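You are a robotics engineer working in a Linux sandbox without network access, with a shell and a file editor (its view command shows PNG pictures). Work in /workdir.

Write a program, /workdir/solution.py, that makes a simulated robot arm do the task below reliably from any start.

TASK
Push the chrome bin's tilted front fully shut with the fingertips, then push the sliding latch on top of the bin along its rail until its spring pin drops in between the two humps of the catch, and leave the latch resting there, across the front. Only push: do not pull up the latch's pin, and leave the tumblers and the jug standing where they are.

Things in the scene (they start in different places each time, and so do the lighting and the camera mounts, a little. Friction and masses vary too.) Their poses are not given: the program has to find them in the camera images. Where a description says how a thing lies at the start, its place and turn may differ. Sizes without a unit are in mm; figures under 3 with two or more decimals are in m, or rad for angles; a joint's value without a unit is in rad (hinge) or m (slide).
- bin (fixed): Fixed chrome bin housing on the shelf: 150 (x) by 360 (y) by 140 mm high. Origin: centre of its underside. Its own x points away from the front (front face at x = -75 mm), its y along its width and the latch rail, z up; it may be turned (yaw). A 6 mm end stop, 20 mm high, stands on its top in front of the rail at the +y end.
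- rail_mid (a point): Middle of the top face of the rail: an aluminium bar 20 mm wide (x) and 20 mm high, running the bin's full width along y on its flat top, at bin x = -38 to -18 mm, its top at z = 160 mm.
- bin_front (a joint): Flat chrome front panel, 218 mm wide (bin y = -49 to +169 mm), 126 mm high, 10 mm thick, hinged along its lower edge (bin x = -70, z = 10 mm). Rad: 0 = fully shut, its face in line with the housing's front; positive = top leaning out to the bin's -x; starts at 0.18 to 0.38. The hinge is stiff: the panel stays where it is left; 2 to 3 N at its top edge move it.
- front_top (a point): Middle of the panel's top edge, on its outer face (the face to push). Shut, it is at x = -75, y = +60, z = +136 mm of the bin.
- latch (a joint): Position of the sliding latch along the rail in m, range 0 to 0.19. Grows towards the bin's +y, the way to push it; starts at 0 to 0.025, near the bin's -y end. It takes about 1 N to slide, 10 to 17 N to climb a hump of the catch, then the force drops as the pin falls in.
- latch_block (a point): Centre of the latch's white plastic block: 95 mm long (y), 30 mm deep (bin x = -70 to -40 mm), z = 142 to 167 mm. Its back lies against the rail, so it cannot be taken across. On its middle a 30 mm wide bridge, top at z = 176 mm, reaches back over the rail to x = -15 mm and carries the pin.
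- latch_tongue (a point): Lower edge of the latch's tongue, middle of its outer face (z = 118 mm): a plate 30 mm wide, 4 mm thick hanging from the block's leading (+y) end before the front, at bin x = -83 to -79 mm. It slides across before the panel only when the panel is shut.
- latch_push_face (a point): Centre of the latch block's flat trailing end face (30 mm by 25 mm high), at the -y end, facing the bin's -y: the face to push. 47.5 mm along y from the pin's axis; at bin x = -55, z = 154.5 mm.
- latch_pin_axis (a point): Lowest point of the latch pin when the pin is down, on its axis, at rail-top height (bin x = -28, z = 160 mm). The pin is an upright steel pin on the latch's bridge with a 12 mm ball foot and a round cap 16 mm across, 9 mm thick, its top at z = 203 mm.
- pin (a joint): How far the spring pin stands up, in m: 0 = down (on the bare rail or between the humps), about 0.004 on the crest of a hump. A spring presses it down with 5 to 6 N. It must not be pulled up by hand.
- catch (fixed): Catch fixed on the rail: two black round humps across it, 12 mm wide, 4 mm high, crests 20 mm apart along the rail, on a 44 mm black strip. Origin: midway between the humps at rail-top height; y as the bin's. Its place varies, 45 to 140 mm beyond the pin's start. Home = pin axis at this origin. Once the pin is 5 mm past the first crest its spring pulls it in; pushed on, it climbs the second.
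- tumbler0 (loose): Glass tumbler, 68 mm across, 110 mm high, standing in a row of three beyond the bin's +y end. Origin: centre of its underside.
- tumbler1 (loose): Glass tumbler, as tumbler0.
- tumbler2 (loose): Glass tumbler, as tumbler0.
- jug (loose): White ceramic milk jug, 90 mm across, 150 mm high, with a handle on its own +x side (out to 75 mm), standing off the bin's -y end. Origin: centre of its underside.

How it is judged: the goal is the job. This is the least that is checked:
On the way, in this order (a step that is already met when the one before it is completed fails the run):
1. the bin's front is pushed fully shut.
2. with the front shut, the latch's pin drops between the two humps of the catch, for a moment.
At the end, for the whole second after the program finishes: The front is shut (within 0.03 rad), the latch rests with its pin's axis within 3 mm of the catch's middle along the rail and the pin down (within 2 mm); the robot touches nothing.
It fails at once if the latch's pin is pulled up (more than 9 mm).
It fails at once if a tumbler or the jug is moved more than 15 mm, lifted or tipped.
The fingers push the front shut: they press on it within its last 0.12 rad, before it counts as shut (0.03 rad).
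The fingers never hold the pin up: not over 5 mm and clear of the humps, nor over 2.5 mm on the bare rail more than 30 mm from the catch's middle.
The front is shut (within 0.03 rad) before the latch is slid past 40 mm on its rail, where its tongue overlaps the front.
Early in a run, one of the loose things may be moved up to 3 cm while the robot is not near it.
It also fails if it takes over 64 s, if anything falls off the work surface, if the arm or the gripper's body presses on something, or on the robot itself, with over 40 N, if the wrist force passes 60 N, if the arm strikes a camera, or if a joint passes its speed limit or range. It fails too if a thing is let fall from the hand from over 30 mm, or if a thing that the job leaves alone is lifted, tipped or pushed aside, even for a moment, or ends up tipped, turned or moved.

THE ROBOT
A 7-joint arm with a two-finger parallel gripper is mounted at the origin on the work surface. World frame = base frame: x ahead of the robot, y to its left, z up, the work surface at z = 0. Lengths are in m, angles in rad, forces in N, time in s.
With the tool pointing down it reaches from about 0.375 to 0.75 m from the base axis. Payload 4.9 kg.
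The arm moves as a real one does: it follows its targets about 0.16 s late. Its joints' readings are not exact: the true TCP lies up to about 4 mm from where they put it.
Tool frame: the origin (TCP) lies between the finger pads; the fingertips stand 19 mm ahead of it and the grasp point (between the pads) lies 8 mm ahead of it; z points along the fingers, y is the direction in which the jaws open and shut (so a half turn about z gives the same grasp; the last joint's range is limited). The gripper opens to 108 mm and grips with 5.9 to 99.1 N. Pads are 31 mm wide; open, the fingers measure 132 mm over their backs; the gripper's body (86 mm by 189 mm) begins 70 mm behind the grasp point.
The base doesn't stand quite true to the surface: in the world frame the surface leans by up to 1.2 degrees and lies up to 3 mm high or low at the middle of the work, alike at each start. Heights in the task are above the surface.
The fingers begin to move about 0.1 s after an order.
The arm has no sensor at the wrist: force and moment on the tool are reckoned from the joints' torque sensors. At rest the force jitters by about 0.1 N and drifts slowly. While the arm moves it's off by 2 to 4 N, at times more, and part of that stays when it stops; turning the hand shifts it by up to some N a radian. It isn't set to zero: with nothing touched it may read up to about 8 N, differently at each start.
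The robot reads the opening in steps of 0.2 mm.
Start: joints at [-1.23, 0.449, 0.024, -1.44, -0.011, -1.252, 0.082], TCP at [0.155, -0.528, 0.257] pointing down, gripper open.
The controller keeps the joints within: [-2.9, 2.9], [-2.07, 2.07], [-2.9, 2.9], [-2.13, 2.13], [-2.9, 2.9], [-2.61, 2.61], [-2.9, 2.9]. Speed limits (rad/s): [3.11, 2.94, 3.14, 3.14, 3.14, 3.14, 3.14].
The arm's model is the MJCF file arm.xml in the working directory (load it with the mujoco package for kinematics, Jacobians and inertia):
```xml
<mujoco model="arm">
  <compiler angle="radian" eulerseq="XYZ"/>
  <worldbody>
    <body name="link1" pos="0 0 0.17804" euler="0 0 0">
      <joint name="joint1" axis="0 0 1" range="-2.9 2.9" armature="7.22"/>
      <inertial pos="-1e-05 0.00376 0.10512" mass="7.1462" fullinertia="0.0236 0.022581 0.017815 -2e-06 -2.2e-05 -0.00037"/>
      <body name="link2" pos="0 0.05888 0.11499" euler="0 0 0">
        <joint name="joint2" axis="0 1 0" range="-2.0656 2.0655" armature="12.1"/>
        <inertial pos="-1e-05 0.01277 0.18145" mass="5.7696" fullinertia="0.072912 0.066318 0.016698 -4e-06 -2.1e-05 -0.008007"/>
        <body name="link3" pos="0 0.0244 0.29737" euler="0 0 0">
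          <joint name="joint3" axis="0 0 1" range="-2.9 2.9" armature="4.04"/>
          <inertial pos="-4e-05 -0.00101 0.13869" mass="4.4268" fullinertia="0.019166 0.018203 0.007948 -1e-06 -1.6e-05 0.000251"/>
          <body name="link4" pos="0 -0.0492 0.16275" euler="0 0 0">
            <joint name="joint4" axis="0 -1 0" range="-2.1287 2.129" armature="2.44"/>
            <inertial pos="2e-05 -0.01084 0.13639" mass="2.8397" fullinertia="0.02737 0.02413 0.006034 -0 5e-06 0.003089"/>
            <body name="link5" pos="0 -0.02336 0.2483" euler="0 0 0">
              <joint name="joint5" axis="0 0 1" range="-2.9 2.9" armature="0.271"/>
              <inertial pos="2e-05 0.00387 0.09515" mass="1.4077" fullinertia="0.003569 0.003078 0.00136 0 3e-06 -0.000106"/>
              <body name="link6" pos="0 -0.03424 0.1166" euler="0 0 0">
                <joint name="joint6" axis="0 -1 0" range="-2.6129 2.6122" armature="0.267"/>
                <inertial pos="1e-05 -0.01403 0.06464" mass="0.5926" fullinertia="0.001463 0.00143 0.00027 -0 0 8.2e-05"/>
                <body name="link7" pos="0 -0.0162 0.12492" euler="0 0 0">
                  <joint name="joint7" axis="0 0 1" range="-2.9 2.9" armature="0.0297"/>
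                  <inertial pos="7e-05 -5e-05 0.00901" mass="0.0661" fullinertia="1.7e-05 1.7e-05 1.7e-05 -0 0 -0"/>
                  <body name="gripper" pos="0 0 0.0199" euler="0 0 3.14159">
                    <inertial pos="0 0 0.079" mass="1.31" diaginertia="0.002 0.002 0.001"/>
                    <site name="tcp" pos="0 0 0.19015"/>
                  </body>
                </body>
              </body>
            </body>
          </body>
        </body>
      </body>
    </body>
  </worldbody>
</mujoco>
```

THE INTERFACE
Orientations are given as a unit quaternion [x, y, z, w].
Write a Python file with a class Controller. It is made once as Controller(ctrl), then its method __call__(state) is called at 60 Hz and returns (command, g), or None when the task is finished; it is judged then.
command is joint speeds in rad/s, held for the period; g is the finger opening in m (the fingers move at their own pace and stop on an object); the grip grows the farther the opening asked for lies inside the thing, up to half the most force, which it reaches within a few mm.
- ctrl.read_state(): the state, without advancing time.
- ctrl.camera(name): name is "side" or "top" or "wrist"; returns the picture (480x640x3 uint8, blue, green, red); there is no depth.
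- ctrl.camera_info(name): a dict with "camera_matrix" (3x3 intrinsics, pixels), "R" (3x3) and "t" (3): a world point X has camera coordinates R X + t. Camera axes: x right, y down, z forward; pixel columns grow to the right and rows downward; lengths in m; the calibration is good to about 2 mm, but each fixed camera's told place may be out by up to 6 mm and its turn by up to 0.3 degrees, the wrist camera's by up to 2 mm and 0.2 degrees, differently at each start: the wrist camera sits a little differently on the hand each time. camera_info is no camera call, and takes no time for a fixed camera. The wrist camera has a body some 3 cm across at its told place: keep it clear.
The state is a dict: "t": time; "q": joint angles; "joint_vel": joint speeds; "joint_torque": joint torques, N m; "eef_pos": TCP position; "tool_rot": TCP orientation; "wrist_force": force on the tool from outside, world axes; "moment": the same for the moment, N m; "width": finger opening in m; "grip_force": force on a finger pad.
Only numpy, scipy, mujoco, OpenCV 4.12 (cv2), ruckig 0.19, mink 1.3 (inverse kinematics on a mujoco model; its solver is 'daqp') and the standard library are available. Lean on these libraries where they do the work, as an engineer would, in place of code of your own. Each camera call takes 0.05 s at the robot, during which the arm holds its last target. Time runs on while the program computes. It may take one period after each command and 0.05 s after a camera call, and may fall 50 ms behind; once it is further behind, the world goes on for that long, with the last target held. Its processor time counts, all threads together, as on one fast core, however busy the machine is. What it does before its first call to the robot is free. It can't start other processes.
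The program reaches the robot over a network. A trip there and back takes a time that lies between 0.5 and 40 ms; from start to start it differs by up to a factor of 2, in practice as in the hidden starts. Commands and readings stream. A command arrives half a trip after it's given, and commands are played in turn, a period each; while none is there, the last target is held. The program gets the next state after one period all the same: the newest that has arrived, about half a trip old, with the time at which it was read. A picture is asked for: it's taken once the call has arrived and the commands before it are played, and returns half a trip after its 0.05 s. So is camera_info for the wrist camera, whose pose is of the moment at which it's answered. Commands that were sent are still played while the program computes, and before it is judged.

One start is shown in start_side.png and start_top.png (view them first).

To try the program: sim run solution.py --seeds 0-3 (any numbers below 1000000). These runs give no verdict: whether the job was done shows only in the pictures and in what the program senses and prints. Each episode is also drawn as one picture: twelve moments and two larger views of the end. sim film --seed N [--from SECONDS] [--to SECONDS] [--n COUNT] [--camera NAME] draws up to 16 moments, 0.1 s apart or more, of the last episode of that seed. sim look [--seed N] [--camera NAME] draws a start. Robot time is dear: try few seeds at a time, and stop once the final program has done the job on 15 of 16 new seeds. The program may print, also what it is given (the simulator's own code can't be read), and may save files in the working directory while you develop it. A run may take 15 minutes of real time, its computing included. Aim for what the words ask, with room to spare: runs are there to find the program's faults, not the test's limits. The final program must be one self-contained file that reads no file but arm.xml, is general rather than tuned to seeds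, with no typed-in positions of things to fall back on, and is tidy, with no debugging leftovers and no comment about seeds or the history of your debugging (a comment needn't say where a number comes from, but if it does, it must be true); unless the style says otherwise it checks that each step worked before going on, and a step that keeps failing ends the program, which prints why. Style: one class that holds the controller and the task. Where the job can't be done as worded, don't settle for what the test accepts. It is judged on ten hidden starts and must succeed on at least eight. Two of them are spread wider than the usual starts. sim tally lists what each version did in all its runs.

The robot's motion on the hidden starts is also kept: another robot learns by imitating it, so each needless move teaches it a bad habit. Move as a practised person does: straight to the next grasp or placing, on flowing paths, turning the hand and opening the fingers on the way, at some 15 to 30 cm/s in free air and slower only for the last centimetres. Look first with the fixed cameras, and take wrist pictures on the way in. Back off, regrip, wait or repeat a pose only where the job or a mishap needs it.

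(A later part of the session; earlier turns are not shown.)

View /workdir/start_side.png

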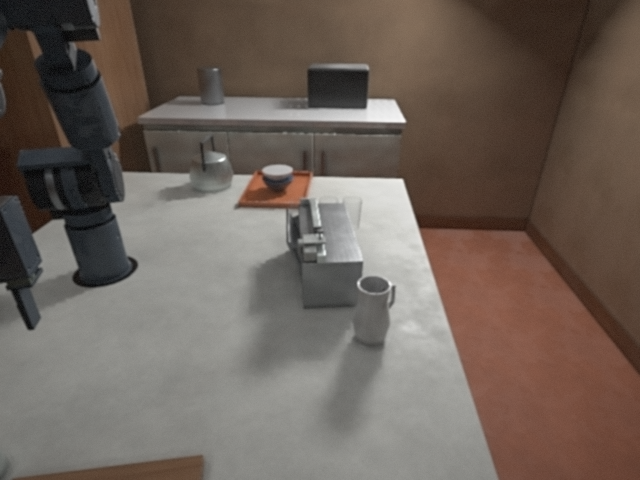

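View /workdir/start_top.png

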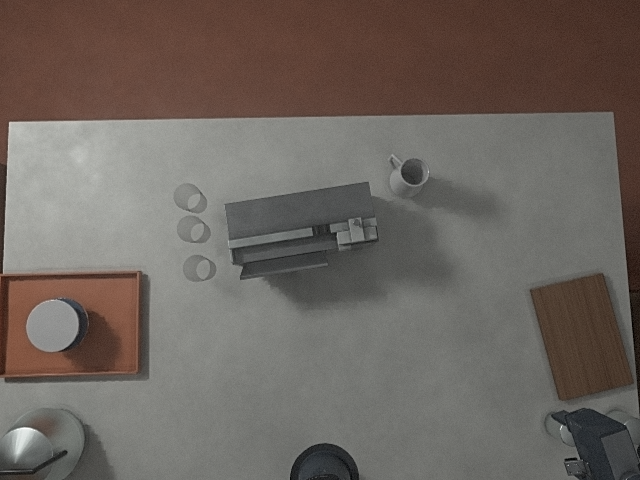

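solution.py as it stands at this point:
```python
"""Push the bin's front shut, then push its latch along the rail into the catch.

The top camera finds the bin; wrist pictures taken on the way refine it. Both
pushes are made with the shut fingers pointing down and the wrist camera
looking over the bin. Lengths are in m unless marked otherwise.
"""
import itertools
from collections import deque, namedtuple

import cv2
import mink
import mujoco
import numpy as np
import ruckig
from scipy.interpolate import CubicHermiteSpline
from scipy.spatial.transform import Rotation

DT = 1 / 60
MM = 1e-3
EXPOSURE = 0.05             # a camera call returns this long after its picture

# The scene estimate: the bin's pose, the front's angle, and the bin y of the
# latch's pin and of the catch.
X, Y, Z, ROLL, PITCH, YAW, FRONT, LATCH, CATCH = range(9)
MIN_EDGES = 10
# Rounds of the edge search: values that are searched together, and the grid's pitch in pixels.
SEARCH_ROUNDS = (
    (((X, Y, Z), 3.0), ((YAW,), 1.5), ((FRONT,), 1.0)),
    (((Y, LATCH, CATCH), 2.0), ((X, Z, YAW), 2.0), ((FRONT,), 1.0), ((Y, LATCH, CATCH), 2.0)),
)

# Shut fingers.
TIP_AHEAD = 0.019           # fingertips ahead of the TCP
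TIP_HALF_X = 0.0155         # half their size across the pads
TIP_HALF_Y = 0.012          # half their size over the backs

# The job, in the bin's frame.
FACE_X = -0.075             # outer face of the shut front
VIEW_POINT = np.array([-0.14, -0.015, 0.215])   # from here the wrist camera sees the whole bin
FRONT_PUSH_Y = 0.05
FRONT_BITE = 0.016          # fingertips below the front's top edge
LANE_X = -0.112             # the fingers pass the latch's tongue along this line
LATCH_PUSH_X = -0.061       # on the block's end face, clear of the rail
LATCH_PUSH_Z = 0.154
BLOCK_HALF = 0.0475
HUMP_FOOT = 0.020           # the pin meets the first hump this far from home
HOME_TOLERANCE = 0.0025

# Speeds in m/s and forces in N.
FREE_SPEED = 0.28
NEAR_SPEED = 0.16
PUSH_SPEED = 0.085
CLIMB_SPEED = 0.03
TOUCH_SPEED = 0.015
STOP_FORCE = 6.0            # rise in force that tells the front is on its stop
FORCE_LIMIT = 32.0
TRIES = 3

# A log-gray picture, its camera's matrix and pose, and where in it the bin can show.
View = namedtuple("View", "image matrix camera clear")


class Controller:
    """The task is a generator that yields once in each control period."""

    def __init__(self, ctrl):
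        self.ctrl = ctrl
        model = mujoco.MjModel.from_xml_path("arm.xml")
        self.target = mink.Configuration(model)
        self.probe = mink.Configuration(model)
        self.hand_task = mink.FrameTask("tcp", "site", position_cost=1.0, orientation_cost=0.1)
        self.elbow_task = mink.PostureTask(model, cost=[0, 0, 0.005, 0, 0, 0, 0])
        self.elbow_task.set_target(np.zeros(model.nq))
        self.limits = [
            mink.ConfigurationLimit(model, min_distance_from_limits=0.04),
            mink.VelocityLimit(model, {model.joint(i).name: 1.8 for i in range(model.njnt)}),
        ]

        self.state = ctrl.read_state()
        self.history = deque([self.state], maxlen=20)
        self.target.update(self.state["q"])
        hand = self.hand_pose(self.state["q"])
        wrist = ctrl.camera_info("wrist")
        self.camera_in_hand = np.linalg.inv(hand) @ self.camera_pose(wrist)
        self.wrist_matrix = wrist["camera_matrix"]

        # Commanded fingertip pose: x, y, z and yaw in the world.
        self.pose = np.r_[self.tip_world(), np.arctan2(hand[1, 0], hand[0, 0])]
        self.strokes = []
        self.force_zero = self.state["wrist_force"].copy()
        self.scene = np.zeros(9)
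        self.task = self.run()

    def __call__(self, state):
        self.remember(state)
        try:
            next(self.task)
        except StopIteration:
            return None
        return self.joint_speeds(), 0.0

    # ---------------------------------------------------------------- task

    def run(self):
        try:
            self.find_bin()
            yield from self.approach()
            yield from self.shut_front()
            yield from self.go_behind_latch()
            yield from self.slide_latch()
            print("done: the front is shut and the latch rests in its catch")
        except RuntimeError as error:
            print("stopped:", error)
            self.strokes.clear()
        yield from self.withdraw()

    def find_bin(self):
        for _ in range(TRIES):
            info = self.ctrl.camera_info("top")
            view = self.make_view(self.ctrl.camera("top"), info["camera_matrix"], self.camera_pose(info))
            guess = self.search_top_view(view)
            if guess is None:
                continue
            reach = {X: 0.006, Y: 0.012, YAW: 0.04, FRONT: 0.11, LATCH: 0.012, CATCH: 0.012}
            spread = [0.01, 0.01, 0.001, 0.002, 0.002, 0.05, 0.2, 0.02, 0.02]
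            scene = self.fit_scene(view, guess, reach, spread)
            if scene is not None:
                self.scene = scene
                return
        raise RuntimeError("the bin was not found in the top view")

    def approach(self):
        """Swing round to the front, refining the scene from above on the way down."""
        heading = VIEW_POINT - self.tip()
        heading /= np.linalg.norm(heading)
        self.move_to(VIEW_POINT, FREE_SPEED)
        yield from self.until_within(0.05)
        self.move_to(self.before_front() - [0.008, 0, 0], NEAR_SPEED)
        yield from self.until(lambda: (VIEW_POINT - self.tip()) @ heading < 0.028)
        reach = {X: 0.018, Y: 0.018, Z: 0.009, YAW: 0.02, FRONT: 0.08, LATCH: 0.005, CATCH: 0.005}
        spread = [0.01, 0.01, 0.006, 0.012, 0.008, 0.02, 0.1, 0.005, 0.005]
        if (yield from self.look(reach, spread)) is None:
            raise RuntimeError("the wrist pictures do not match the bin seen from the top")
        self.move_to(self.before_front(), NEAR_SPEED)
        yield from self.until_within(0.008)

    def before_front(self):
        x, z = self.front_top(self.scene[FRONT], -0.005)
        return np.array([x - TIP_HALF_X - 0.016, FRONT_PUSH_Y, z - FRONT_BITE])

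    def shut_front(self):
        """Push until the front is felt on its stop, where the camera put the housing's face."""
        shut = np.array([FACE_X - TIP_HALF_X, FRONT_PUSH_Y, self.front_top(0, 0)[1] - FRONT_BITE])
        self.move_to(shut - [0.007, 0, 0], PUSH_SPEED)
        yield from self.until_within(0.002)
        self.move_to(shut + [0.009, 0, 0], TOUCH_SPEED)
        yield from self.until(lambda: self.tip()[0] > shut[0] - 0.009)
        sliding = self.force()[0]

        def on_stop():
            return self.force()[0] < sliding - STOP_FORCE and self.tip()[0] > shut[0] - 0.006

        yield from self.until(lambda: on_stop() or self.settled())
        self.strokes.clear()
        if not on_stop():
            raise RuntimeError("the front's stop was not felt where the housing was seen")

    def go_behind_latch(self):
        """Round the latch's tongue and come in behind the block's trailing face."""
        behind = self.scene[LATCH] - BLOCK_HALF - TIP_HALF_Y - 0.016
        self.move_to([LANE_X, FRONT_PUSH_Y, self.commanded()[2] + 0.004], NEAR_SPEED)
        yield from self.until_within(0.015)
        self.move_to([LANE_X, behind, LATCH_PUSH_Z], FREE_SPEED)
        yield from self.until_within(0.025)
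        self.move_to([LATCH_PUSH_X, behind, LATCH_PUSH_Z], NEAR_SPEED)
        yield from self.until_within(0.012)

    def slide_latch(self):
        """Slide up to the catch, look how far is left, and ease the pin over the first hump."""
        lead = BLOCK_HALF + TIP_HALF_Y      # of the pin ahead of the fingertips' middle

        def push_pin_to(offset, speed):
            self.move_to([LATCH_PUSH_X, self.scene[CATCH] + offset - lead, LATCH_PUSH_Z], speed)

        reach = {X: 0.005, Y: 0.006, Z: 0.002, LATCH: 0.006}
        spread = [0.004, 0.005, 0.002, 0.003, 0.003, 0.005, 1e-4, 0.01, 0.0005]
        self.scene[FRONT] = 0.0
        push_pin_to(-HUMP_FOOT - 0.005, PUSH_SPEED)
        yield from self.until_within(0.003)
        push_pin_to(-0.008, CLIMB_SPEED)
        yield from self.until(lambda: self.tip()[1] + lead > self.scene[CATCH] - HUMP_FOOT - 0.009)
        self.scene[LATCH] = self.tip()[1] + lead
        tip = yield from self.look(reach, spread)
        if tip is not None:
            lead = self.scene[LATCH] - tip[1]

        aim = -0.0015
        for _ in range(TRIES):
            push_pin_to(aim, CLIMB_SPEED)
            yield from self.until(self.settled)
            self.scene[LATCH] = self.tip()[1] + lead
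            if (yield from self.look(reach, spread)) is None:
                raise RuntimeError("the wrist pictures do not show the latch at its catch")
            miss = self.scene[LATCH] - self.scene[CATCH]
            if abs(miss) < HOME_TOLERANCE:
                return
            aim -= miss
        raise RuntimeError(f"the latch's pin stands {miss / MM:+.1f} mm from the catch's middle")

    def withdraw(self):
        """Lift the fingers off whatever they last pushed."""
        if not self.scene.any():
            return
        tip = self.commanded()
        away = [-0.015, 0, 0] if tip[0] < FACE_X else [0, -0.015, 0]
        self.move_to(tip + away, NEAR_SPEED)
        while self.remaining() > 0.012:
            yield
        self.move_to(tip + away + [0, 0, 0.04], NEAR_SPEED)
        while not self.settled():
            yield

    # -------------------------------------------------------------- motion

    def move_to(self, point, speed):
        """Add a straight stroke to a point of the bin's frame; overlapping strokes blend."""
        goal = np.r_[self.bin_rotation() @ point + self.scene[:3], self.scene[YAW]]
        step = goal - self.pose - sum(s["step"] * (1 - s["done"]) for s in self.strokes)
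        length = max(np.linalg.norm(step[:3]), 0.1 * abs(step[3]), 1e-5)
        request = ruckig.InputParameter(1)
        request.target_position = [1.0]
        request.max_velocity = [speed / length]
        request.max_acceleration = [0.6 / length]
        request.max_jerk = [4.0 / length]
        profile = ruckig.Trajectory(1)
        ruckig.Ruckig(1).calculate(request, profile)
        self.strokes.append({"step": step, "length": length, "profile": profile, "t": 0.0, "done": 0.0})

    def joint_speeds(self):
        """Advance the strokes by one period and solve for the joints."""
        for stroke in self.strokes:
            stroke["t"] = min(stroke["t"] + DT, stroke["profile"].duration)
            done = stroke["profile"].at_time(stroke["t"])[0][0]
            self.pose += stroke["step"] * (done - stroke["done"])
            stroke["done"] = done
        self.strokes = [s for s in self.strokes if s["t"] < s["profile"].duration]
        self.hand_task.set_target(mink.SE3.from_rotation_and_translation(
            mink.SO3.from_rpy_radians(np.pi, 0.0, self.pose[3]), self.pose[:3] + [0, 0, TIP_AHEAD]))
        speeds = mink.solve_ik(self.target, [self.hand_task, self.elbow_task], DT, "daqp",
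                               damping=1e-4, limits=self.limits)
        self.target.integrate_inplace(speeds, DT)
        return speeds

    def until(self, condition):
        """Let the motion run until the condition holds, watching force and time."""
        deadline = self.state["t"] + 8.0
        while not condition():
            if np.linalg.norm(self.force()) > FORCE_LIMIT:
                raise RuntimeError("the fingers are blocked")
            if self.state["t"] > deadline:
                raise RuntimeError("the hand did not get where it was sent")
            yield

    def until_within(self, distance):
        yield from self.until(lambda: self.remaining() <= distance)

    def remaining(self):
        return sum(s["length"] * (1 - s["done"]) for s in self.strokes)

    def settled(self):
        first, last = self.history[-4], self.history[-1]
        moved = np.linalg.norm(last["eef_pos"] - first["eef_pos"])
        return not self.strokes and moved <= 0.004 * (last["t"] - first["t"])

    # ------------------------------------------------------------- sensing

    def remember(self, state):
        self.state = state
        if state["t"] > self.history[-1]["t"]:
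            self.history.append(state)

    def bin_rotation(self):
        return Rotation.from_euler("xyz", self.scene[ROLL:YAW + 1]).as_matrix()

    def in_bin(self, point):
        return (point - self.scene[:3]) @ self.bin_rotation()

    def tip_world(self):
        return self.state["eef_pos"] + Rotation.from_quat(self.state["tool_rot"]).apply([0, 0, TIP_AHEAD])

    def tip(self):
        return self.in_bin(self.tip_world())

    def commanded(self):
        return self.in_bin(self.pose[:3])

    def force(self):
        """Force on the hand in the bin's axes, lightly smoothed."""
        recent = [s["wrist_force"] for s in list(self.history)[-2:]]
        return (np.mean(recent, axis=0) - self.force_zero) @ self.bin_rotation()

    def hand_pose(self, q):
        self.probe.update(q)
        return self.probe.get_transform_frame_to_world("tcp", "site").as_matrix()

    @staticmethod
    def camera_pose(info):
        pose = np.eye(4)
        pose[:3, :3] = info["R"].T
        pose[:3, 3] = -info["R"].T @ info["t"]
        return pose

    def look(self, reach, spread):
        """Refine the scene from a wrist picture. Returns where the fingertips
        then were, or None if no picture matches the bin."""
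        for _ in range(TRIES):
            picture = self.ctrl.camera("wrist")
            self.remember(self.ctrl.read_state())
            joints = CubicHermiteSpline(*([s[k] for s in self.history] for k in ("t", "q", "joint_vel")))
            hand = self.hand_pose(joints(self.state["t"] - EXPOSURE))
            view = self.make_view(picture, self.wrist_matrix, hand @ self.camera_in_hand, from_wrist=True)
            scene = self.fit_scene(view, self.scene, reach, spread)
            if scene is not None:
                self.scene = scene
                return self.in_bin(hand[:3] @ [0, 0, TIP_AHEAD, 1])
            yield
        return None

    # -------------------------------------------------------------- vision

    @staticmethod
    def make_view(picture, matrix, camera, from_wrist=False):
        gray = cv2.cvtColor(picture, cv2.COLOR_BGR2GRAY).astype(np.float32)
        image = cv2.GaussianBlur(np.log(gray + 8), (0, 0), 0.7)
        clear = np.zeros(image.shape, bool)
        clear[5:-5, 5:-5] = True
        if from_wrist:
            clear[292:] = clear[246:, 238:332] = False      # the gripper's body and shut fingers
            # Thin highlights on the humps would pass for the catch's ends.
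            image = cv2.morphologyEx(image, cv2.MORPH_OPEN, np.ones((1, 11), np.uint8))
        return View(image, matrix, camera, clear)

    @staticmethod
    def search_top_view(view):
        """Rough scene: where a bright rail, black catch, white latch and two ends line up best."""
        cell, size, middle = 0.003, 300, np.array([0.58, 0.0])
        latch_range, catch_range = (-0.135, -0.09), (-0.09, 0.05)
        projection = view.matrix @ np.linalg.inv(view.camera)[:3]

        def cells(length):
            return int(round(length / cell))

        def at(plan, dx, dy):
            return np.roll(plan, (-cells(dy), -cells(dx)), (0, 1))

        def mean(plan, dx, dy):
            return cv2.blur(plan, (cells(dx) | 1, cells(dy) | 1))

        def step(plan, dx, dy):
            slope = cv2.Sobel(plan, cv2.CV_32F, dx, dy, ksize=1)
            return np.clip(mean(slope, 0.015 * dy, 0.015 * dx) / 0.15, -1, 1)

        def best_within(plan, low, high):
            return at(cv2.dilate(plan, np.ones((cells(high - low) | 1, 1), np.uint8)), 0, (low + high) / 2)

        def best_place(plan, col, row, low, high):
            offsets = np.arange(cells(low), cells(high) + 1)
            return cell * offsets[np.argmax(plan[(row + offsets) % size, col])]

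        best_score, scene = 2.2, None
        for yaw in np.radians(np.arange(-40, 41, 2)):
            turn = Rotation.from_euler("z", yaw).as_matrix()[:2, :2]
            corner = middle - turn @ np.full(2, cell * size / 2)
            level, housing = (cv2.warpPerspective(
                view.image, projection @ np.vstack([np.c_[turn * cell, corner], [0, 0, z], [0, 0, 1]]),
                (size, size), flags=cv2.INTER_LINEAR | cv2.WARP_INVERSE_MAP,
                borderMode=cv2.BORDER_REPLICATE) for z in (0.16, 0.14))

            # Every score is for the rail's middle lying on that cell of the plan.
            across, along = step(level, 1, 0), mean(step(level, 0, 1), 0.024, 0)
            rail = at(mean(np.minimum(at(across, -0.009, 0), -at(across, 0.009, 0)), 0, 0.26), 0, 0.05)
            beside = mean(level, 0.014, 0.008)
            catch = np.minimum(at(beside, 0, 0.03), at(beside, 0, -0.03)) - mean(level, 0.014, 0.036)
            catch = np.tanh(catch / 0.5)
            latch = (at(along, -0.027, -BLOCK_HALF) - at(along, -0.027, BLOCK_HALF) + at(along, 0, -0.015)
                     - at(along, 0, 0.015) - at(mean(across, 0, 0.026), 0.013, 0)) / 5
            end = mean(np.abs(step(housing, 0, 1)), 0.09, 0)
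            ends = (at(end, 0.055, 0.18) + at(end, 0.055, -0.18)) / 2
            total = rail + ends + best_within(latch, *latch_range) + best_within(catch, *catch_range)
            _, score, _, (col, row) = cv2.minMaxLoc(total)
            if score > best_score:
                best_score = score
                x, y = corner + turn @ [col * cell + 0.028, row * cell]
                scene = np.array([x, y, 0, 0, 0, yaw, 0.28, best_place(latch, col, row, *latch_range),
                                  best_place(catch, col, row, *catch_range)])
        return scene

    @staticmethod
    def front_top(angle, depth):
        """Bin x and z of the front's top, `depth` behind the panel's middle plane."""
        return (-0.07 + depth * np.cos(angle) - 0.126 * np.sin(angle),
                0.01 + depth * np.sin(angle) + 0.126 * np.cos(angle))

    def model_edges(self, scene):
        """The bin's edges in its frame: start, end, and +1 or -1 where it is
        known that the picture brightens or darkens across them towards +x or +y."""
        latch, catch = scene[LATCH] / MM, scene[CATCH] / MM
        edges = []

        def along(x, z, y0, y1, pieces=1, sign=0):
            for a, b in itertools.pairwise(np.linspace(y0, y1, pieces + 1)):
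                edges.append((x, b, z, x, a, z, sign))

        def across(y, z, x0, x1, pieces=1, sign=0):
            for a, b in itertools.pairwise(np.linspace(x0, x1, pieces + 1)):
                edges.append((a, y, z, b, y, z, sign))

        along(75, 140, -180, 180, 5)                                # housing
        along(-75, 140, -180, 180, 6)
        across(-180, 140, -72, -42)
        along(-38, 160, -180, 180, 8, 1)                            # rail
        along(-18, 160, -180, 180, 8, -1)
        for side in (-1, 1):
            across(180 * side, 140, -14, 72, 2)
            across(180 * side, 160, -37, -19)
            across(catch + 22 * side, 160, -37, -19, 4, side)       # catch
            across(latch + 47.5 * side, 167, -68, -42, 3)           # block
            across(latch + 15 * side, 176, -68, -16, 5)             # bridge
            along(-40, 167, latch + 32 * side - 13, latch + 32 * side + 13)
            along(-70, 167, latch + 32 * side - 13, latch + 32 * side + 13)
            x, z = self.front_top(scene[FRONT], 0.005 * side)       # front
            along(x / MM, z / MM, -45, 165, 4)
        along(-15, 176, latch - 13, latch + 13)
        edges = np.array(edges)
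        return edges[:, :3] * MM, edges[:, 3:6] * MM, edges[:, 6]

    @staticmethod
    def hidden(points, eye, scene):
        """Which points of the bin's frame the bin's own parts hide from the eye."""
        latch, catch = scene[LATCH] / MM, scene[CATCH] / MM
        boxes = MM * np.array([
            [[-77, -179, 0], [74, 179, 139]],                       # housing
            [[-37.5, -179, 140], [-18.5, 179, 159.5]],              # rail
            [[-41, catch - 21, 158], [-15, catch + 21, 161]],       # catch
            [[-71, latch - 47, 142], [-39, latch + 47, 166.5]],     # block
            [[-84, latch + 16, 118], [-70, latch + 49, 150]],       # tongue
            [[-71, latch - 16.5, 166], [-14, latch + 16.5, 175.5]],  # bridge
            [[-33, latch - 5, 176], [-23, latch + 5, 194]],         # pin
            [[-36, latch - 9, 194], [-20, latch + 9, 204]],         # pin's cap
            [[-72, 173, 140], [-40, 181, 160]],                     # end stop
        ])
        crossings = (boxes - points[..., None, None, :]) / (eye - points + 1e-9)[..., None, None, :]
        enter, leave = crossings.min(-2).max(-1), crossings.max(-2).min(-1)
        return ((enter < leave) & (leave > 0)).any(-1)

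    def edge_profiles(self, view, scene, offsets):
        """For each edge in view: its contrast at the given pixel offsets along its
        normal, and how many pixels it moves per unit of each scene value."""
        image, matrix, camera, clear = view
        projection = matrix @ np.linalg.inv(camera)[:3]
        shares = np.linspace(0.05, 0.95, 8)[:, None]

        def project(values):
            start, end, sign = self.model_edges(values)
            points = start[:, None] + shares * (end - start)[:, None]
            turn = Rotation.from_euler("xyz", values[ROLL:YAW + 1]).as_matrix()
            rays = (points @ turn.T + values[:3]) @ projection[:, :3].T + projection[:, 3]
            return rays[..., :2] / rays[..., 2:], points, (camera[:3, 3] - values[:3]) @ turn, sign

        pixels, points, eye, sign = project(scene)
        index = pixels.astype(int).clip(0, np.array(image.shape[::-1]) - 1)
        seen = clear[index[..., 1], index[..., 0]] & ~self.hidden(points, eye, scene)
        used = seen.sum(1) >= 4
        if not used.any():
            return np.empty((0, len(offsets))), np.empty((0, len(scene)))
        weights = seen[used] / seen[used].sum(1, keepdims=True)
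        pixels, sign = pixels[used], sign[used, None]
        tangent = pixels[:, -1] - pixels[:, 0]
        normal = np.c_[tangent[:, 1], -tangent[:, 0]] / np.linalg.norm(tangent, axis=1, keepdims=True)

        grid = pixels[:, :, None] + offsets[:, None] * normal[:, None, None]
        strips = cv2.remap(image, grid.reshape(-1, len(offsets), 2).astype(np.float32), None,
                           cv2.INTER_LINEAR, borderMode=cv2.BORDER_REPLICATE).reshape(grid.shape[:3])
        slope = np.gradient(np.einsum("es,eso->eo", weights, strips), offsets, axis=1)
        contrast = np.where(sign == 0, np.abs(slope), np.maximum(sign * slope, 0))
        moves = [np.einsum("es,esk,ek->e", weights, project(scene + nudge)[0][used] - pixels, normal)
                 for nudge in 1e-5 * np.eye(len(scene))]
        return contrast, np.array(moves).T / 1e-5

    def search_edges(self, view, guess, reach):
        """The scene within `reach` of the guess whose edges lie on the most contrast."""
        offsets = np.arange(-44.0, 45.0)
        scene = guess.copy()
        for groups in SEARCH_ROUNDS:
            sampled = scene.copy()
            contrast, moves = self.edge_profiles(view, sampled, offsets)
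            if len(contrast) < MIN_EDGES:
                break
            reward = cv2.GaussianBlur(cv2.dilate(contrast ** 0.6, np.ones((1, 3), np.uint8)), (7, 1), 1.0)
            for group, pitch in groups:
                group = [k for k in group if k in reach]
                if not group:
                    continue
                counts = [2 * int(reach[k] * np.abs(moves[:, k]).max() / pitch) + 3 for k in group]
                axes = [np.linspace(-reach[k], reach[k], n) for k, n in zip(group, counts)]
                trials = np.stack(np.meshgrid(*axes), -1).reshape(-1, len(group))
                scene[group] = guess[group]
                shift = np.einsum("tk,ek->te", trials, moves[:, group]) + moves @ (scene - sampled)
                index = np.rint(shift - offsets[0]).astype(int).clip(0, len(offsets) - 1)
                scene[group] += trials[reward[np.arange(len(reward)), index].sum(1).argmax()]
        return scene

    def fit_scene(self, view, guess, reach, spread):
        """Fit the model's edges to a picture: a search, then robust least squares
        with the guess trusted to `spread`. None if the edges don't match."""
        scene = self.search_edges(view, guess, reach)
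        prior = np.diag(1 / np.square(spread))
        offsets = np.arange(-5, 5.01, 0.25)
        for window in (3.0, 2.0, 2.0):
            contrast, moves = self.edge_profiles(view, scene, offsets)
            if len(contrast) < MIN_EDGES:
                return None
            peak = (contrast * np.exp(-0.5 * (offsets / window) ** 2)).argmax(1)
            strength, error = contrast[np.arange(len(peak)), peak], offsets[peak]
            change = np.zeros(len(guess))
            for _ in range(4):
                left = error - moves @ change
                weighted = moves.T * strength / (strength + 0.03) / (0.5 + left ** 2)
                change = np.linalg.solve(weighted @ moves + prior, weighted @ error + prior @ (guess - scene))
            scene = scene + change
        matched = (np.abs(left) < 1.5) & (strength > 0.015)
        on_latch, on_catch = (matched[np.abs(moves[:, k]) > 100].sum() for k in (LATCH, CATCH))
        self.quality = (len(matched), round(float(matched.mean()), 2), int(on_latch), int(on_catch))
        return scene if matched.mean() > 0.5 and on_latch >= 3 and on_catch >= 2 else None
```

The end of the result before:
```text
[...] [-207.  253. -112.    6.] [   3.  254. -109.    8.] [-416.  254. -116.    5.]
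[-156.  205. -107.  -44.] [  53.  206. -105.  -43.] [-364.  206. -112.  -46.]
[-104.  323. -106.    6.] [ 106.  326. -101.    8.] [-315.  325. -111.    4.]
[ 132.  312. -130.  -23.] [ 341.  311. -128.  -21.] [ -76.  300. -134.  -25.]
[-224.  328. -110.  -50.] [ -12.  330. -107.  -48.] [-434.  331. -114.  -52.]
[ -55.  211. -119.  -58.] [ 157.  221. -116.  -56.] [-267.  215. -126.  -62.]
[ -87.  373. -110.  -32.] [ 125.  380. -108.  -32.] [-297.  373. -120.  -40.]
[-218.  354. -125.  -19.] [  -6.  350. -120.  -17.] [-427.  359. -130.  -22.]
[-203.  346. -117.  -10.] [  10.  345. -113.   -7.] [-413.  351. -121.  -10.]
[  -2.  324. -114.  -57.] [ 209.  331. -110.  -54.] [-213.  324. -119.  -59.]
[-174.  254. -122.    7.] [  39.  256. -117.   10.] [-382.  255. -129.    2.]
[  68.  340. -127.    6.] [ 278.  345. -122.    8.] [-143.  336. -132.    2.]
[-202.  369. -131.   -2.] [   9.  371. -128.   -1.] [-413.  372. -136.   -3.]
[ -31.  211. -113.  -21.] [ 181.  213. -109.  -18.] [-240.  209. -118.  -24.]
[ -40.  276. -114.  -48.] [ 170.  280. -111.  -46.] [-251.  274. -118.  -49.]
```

```bash
cd /workdir; python - <<'E'
s=open('solution.py').read()
def rep(a,b):
    global s
    assert s.count(a)==1,a
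    s=s.replace(a,b)
rep("        self.quality = (len(matched), round(float(matched.mean()), 2), int(on_latch), int(on_catch))\n","")
rep('''            yield from self.slide_latch()
            print("done: the front is shut and the latch rests in its catch")
''','''            miss = yield from self.slide_latch()
            print(f"done: front shut, latch pin {miss / MM:+.1f} mm from the catch's middle")
''')
rep('''HOME_TOLERANCE:
                return
''','''HOME_TOLERANCE:
                return miss
''')
rep('''        """Slide up to the catch, look how far is left, and ease the pin over the first hump."""''','''        """Slide up to the catch, look how far is left, and ease the pin over the
        first hump. Returns how far from home the pin is then seen."""''')
rep("aim = -0.0015","aim = -0.0015                       # the pin's spring does the rest")
open('solution.py','w').write(s)
E
sed -n 1,330p solution.py; sim run solution.py --seeds 100-105
```

```text
"""Push the bin's front shut, then push its latch along the rail into the catch.

The top camera finds the bin; wrist pictures taken on the way refine it. Both
pushes are made with the shut fingers pointing down and the wrist camera
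looking over the bin. Lengths are in m unless marked otherwise.
"""
import itertools
from collections import deque, namedtuple

import cv2
import mink
import mujoco
import numpy as np
import ruckig
from scipy.interpolate import CubicHermiteSpline
from scipy.spatial.transform import Rotation

DT = 1 / 60
MM = 1e-3
EXPOSURE = 0.05             # a camera call returns this long after its picture

# The scene estimate: the bin's pose, the front's angle, and the bin y of the
# latch's pin and of the catch.
X, Y, Z, ROLL, PITCH, YAW, FRONT, LATCH, CATCH = range(9)
MIN_EDGES = 10
# Rounds of the edge search: values that are searched together, and the grid's pitch in pixels.
SEARCH_ROUNDS = (
    (((X, Y, Z), 3.0), ((YAW,), 1.5), ((FRONT,), 1.0)),
    (((Y, LATCH, CATCH), 2.0), ((X, Z, YAW), 2.0), ((FRONT,), 1.0), ((Y, LATCH, CATCH), 2.0)),
)

# Shut fingers.
TIP_AHEAD = 0.019           # fingertips ahead of the TCP
TIP_HALF_X = 0.0155         # half their size across the pads
TIP_HALF_Y = 0.012          # half their size over the backs

# The job, in the bin's frame.
FACE_X = -0.075             # outer face of the shut front
VIEW_POINT = np.array([-0.14, -0.015, 0.215])   # from here the wrist camera sees the whole bin
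FRONT_PUSH_Y = 0.05
FRONT_BITE = 0.016          # fingertips below the front's top edge
LANE_X = -0.112             # the fingers pass the latch's tongue along this line
LATCH_PUSH_X = -0.061       # on the block's end face, clear of the rail
LATCH_PUSH_Z = 0.154
BLOCK_HALF = 0.0475
HUMP_FOOT = 0.020           # the pin meets the first hump this far from home
HOME_TOLERANCE = 0.0025

# Speeds in m/s and forces in N.
FREE_SPEED = 0.28
NEAR_SPEED = 0.16
PUSH_SPEED = 0.085
CLIMB_SPEED = 0.03
TOUCH_SPEED = 0.015
STOP_FORCE = 6.0            # rise in force that tells the front is on its stop
FORCE_LIMIT = 32.0
TRIES = 3

# A log-gray picture, its camera's matrix and pose, and where in it the bin can show.
View = namedtuple("View", "image matrix camera clear")


class Controller:
    """The task is a generator that yields once in each control period."""

    def __init__(self, ctrl):
        self.ctrl = ctrl
        model = mujoco.MjModel.from_xml_path("arm.xml")
        self.target = mink.Configuration(model)
        self.probe = mink.Configuration(model)
        self.hand_task = mink.FrameTask("tcp", "site", position_cost=1.0, orientation_cost=0.1)
        self.elbow_task = mink.PostureTask(model, cost=[0, 0, 0.005, 0, 0, 0, 0])
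        self.elbow_task.set_target(np.zeros(model.nq))
        self.limits = [
            mink.ConfigurationLimit(model, min_distance_from_limits=0.04),
            mink.VelocityLimit(model, {model.joint(i).name: 1.8 for i in range(model.njnt)}),
        ]

        self.state = ctrl.read_state()
        self.history = deque([self.state], maxlen=20)
        self.target.update(self.state["q"])
        hand = self.hand_pose(self.state["q"])
        wrist = ctrl.camera_info("wrist")
        self.camera_in_hand = np.linalg.inv(hand) @ self.camera_pose(wrist)
        self.wrist_matrix = wrist["camera_matrix"]

        # Commanded fingertip pose: x, y, z and yaw in the world.
        self.pose = np.r_[self.tip_world(), np.arctan2(hand[1, 0], hand[0, 0])]
        self.strokes = []
        self.force_zero = self.state["wrist_force"].copy()
        self.scene = np.zeros(9)
        self.task = self.run()

    def __call__(self, state):
        self.remember(state)
        try:
            next(self.task)
        except StopIteration:
            return None
        return self.joint_speeds(), 0.0

    # ---------------------------------------------------------------- task

    def run(self):
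        try:
            self.find_bin()
            yield from self.approach()
            yield from self.shut_front()
            yield from self.go_behind_latch()
            miss = yield from self.slide_latch()
            print(f"done: front shut, latch pin {miss / MM:+.1f} mm from the catch's middle")
        except RuntimeError as error:
            print("stopped:", error)
            self.strokes.clear()
        yield from self.withdraw()

    def find_bin(self):
        for _ in range(TRIES):
            info = self.ctrl.camera_info("top")
            view = self.make_view(self.ctrl.camera("top"), info["camera_matrix"], self.camera_pose(info))
            guess = self.search_top_view(view)
            if guess is None:
                continue
            reach = {X: 0.006, Y: 0.012, YAW: 0.04, FRONT: 0.11, LATCH: 0.012, CATCH: 0.012}
            spread = [0.01, 0.01, 0.001, 0.002, 0.002, 0.05, 0.2, 0.02, 0.02]
            scene = self.fit_scene(view, guess, reach, spread)
            if scene is not None:
                self.scene = scene
                return
        raise RuntimeError("the bin was not found in the top view")

    def approach(self):
        """Swing round to the front, refining the scene from above on the way down."""
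        heading = VIEW_POINT - self.tip()
        heading /= np.linalg.norm(heading)
        self.move_to(VIEW_POINT, FREE_SPEED)
        yield from self.until_within(0.05)
        self.move_to(self.before_front() - [0.008, 0, 0], NEAR_SPEED)
        yield from self.until(lambda: (VIEW_POINT - self.tip()) @ heading < 0.028)
        reach = {X: 0.018, Y: 0.018, Z: 0.009, YAW: 0.02, FRONT: 0.08, LATCH: 0.005, CATCH: 0.005}
        spread = [0.01, 0.01, 0.006, 0.012, 0.008, 0.02, 0.1, 0.005, 0.005]
        if (yield from self.look(reach, spread)) is None:
            raise RuntimeError("the wrist pictures do not match the bin seen from the top")
        self.move_to(self.before_front(), NEAR_SPEED)
        yield from self.until_within(0.008)

    def before_front(self):
        x, z = self.front_top(self.scene[FRONT], -0.005)
        return np.array([x - TIP_HALF_X - 0.016, FRONT_PUSH_Y, z - FRONT_BITE])

    def shut_front(self):
        """Push until the front is felt on its stop, where the camera put the housing's face."""
        shut = np.array([FACE_X - TIP_HALF_X, FRONT_PUSH_Y, self.front_top(0, 0)[1] - FRONT_BITE])
        self.move_to(shut - [0.007, 0, 0], PUSH_SPEED)
        yield from self.until_within(0.002)
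        self.move_to(shut + [0.009, 0, 0], TOUCH_SPEED)
        yield from self.until(lambda: self.tip()[0] > shut[0] - 0.009)
        sliding = self.force()[0]

        def on_stop():
            return self.force()[0] < sliding - STOP_FORCE and self.tip()[0] > shut[0] - 0.006

        yield from self.until(lambda: on_stop() or self.settled())
        self.strokes.clear()
        if not on_stop():
            raise RuntimeError("the front's stop was not felt where the housing was seen")

    def go_behind_latch(self):
        """Round the latch's tongue and come in behind the block's trailing face."""
        behind = self.scene[LATCH] - BLOCK_HALF - TIP_HALF_Y - 0.016
        self.move_to([LANE_X, FRONT_PUSH_Y, self.commanded()[2] + 0.004], NEAR_SPEED)
        yield from self.until_within(0.015)
        self.move_to([LANE_X, behind, LATCH_PUSH_Z], FREE_SPEED)
        yield from self.until_within(0.025)
        self.move_to([LATCH_PUSH_X, behind, LATCH_PUSH_Z], NEAR_SPEED)
        yield from self.until_within(0.012)

    def slide_latch(self):
        """Slide up to the catch, look how far is left, and ease the pin over the
        first hump. Returns how far from home the pin is then seen."""
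        lead = BLOCK_HALF + TIP_HALF_Y      # of the pin ahead of the fingertips' middle

        def push_pin_to(offset, speed):
            self.move_to([LATCH_PUSH_X, self.scene[CATCH] + offset - lead, LATCH_PUSH_Z], speed)

        reach = {X: 0.005, Y: 0.006, Z: 0.002, LATCH: 0.006}
        spread = [0.004, 0.005, 0.002, 0.003, 0.003, 0.005, 1e-4, 0.01, 0.0005]
        self.scene[FRONT] = 0.0
        push_pin_to(-HUMP_FOOT - 0.005, PUSH_SPEED)
        yield from self.until_within(0.003)
        push_pin_to(-0.008, CLIMB_SPEED)
        yield from self.until(lambda: self.tip()[1] + lead > self.scene[CATCH] - HUMP_FOOT - 0.009)
        self.scene[LATCH] = self.tip()[1] + lead
        tip = yield from self.look(reach, spread)
        if tip is not None:
            lead = self.scene[LATCH] - tip[1]

        aim = -0.0015                       # the pin's spring does the rest
        for _ in range(TRIES):
            push_pin_to(aim, CLIMB_SPEED)
            yield from self.until(self.settled)
            self.scene[LATCH] = self.tip()[1] + lead
            if (yield from self.look(reach, spread)) is None:
                raise RuntimeError("the wrist pictures do not show the latch at its catch")
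            miss = self.scene[LATCH] - self.scene[CATCH]
            if abs(miss) < HOME_TOLERANCE:
                return miss
            aim -= miss
        raise RuntimeError(f"the latch's pin stands {miss / MM:+.1f} mm from the catch's middle")

    def withdraw(self):
        """Lift the fingers off whatever they last pushed."""
        if not self.scene.any():
            return
        tip = self.commanded()
        away = [-0.015, 0, 0] if tip[0] < FACE_X else [0, -0.015, 0]
        self.move_to(tip + away, NEAR_SPEED)
        while self.remaining() > 0.012:
            yield
        self.move_to(tip + away + [0, 0, 0.04], NEAR_SPEED)
        while not self.settled():
            yield

    # -------------------------------------------------------------- motion

    def move_to(self, point, speed):
        """Add a straight stroke to a point of the bin's frame; overlapping strokes blend."""
        goal = np.r_[self.bin_rotation() @ point + self.scene[:3], self.scene[YAW]]
        step = goal - self.pose - sum(s["step"] * (1 - s["done"]) for s in self.strokes)
        length = max(np.linalg.norm(step[:3]), 0.1 * abs(step[3]), 1e-5)
        request = ruckig.InputParameter(1)
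        request.target_position = [1.0]
        request.max_velocity = [speed / length]
        request.max_acceleration = [0.6 / length]
        request.max_jerk = [4.0 / length]
        profile = ruckig.Trajectory(1)
        ruckig.Ruckig(1).calculate(request, profile)
        self.strokes.append({"step": step, "length": length, "profile": profile, "t": 0.0, "done": 0.0})

    def joint_speeds(self):
        """Advance the strokes by one period and solve for the joints."""
        for stroke in self.strokes:
            stroke["t"] = min(stroke["t"] + DT, stroke["profile"].duration)
            done = stroke["profile"].at_time(stroke["t"])[0][0]
            self.pose += stroke["step"] * (done - stroke["done"])
            stroke["done"] = done
        self.strokes = [s for s in self.strokes if s["t"] < s["profile"].duration]
        self.hand_task.set_target(mink.SE3.from_rotation_and_translation(
            mink.SO3.from_rpy_radians(np.pi, 0.0, self.pose[3]), self.pose[:3] + [0, 0, TIP_AHEAD]))
        speeds = mink.solve_ik(self.target, [self.hand_task, self.elbow_task], DT, "daqp",
                               damping=1e-4, limits=self.limits)
        self.target.integrate_inplace(speeds, DT)
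        return speeds

    def until(self, condition):
        """Let the motion run until the condition holds, watching force and time."""
        deadline = self.state["t"] + 8.0
        while not condition():
            if np.linalg.norm(self.force()) > FORCE_LIMIT:
                raise RuntimeError("the fingers are blocked")
            if self.state["t"] > deadline:
                raise RuntimeError("the hand did not get where it was sent")
            yield

    def until_within(self, distance):
        yield from self.until(lambda: self.remaining() <= distance)

    def remaining(self):
        return sum(s["length"] * (1 - s["done"]) for s in self.strokes)

    def settled(self):
        first, last = self.history[-4], self.history[-1]
        moved = np.linalg.norm(last["eef_pos"] - first["eef_pos"])
        return not self.strokes and moved <= 0.004 * (last["t"] - first["t"])

    # ------------------------------------------------------------- sensing

    def remember(self, state):
        self.state = state
        if state["t"] > self.history[-1]["t"]:
            self.history.append(state)

    def bin_rotation(self):
        return Rotation.from_euler("xyz", self.scene[ROLL:YAW + 1]).as_matrix()

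    def in_bin(self, point):
        return (point - self.scene[:3]) @ self.bin_rotation()

    def tip_world(self):
        return self.state["eef_pos"] + Rotation.from_quat(self.state["tool_rot"]).apply([0, 0, TIP_AHEAD])

    def tip(self):
        return self.in_bin(self.tip_world())

    def commanded(self):
        return self.in_bin(self.pose[:3])

    def force(self):
        """Force on the hand in the bin's axes, lightly smoothed."""
        recent = [s["wrist_force"] for s in list(self.history)[-2:]]
        return (np.mean(recent, axis=0) - self.force_zero) @ self.bin_rotation()

    def hand_pose(self, q):
        self.probe.update(q)
        return self.probe.get_transform_frame_to_world("tcp", "site").as_matrix()

    @staticmethod
    def camera_pose(info):
        pose = np.eye(4)
        pose[:3, :3] = info["R"].T
        pose[:3, 3] = -info["R"].T @ info["t"]
        return pose

    def look(self, reach, spread):
        """Refine the scene from a wrist picture. Returns where the fingertips
        then were, or None if no picture matches the bin."""
        for _ in range(TRIES):
            picture = self.ctrl.camera("wrist")
            self.remember(self.ctrl.read_state())
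            joints = CubicHermiteSpline(*([s[k] for s in self.history] for k in ("t", "q", "joint_vel")))
            hand = self.hand_pose(joints(self.state["t"] - EXPOSURE))
            view = self.make_view(picture, self.wrist_matrix, hand @ self.camera_in_hand, from_wrist=True)
            scene = self.fit_scene(view, self.scene, reach, spread)
            if scene is not None:
                self.scene = scene
                return self.in_bin(hand[:3] @ [0, 0, TIP_AHEAD, 1])
            yield
        return None

    # -------------------------------------------------------------- vision
seed 100: ran (11.42 s, 0.15 s of it while the program computed)
  peaks (forces smoothed over 0.04 s; joint_speed as a share of its limit): {'wrist_N': 20.13, 'joint_speed': 0.22}
  printed:
    done: front shut, latch pin -0.7 mm from the catch's middle
seed 101: ran (12.16 s, 0.13 s of it while the program computed)
  peaks (forces smoothed over 0.04 s; joint_speed as a share of its limit): {'wrist_N': 20.79, 'joint_speed': 0.22}
  printed:
    done: front shut, latch pin -0.0 mm from the catch's middle
seed 102: ran (11.46 s, 0.15 s of it while the program computed)
  peaks (forces smoothed over 0.04 s; joint_speed as a share of its limit): {'wrist_N': 19.84, 'joint_speed': 0.24}
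  printed:
    done: front shut, latch pin -0.8 mm from the catch's middle
seed 103: ran (10.57 s, 0.16 s of it while the program computed)
  peaks (forces smoothed over 0.04 s; joint_speed as a share of its limit): {'wrist_N': 17.29, 'joint_speed': 0.22}
  printed:
    done: front shut, latch pin -0.9 mm from the catch's middle
seed 104: ran (12.41 s, 0.13 s of it while the program computed)
  peaks (forces smoothed over 0.04 s; joint_speed as a share of its limit): {'wrist_N': 17.78, 'joint_speed': 0.22}
  printed:
    done: front shut, latch pin -0.7 mm from the catch's middle
seed 105: ran (11.55 s, 0.13 s of it while the program computed)
  peaks (forces smoothed over 0.04 s; joint_speed as a share of its limit): {'wrist_N': 23.26, 'joint_speed': 0.25}
  printed:
    done: front shut, latch pin +0.1 mm from the catch's middle
seed 100 drawn, picture: /workdir/pics/film_14_100.png
seed 101 drawn, picture: /workdir/pics/film_14_101.png
seed 102 drawn, picture: /workdir/pics/film_14_102.png
seed 103 drawn, picture: /workdir/pics/film_14_103.png
seed 104 drawn, picture: /workdir/pics/film_14_104.png
seed 105 drawn, picture: /workdir/pics/film_14_105.png
6 run
```

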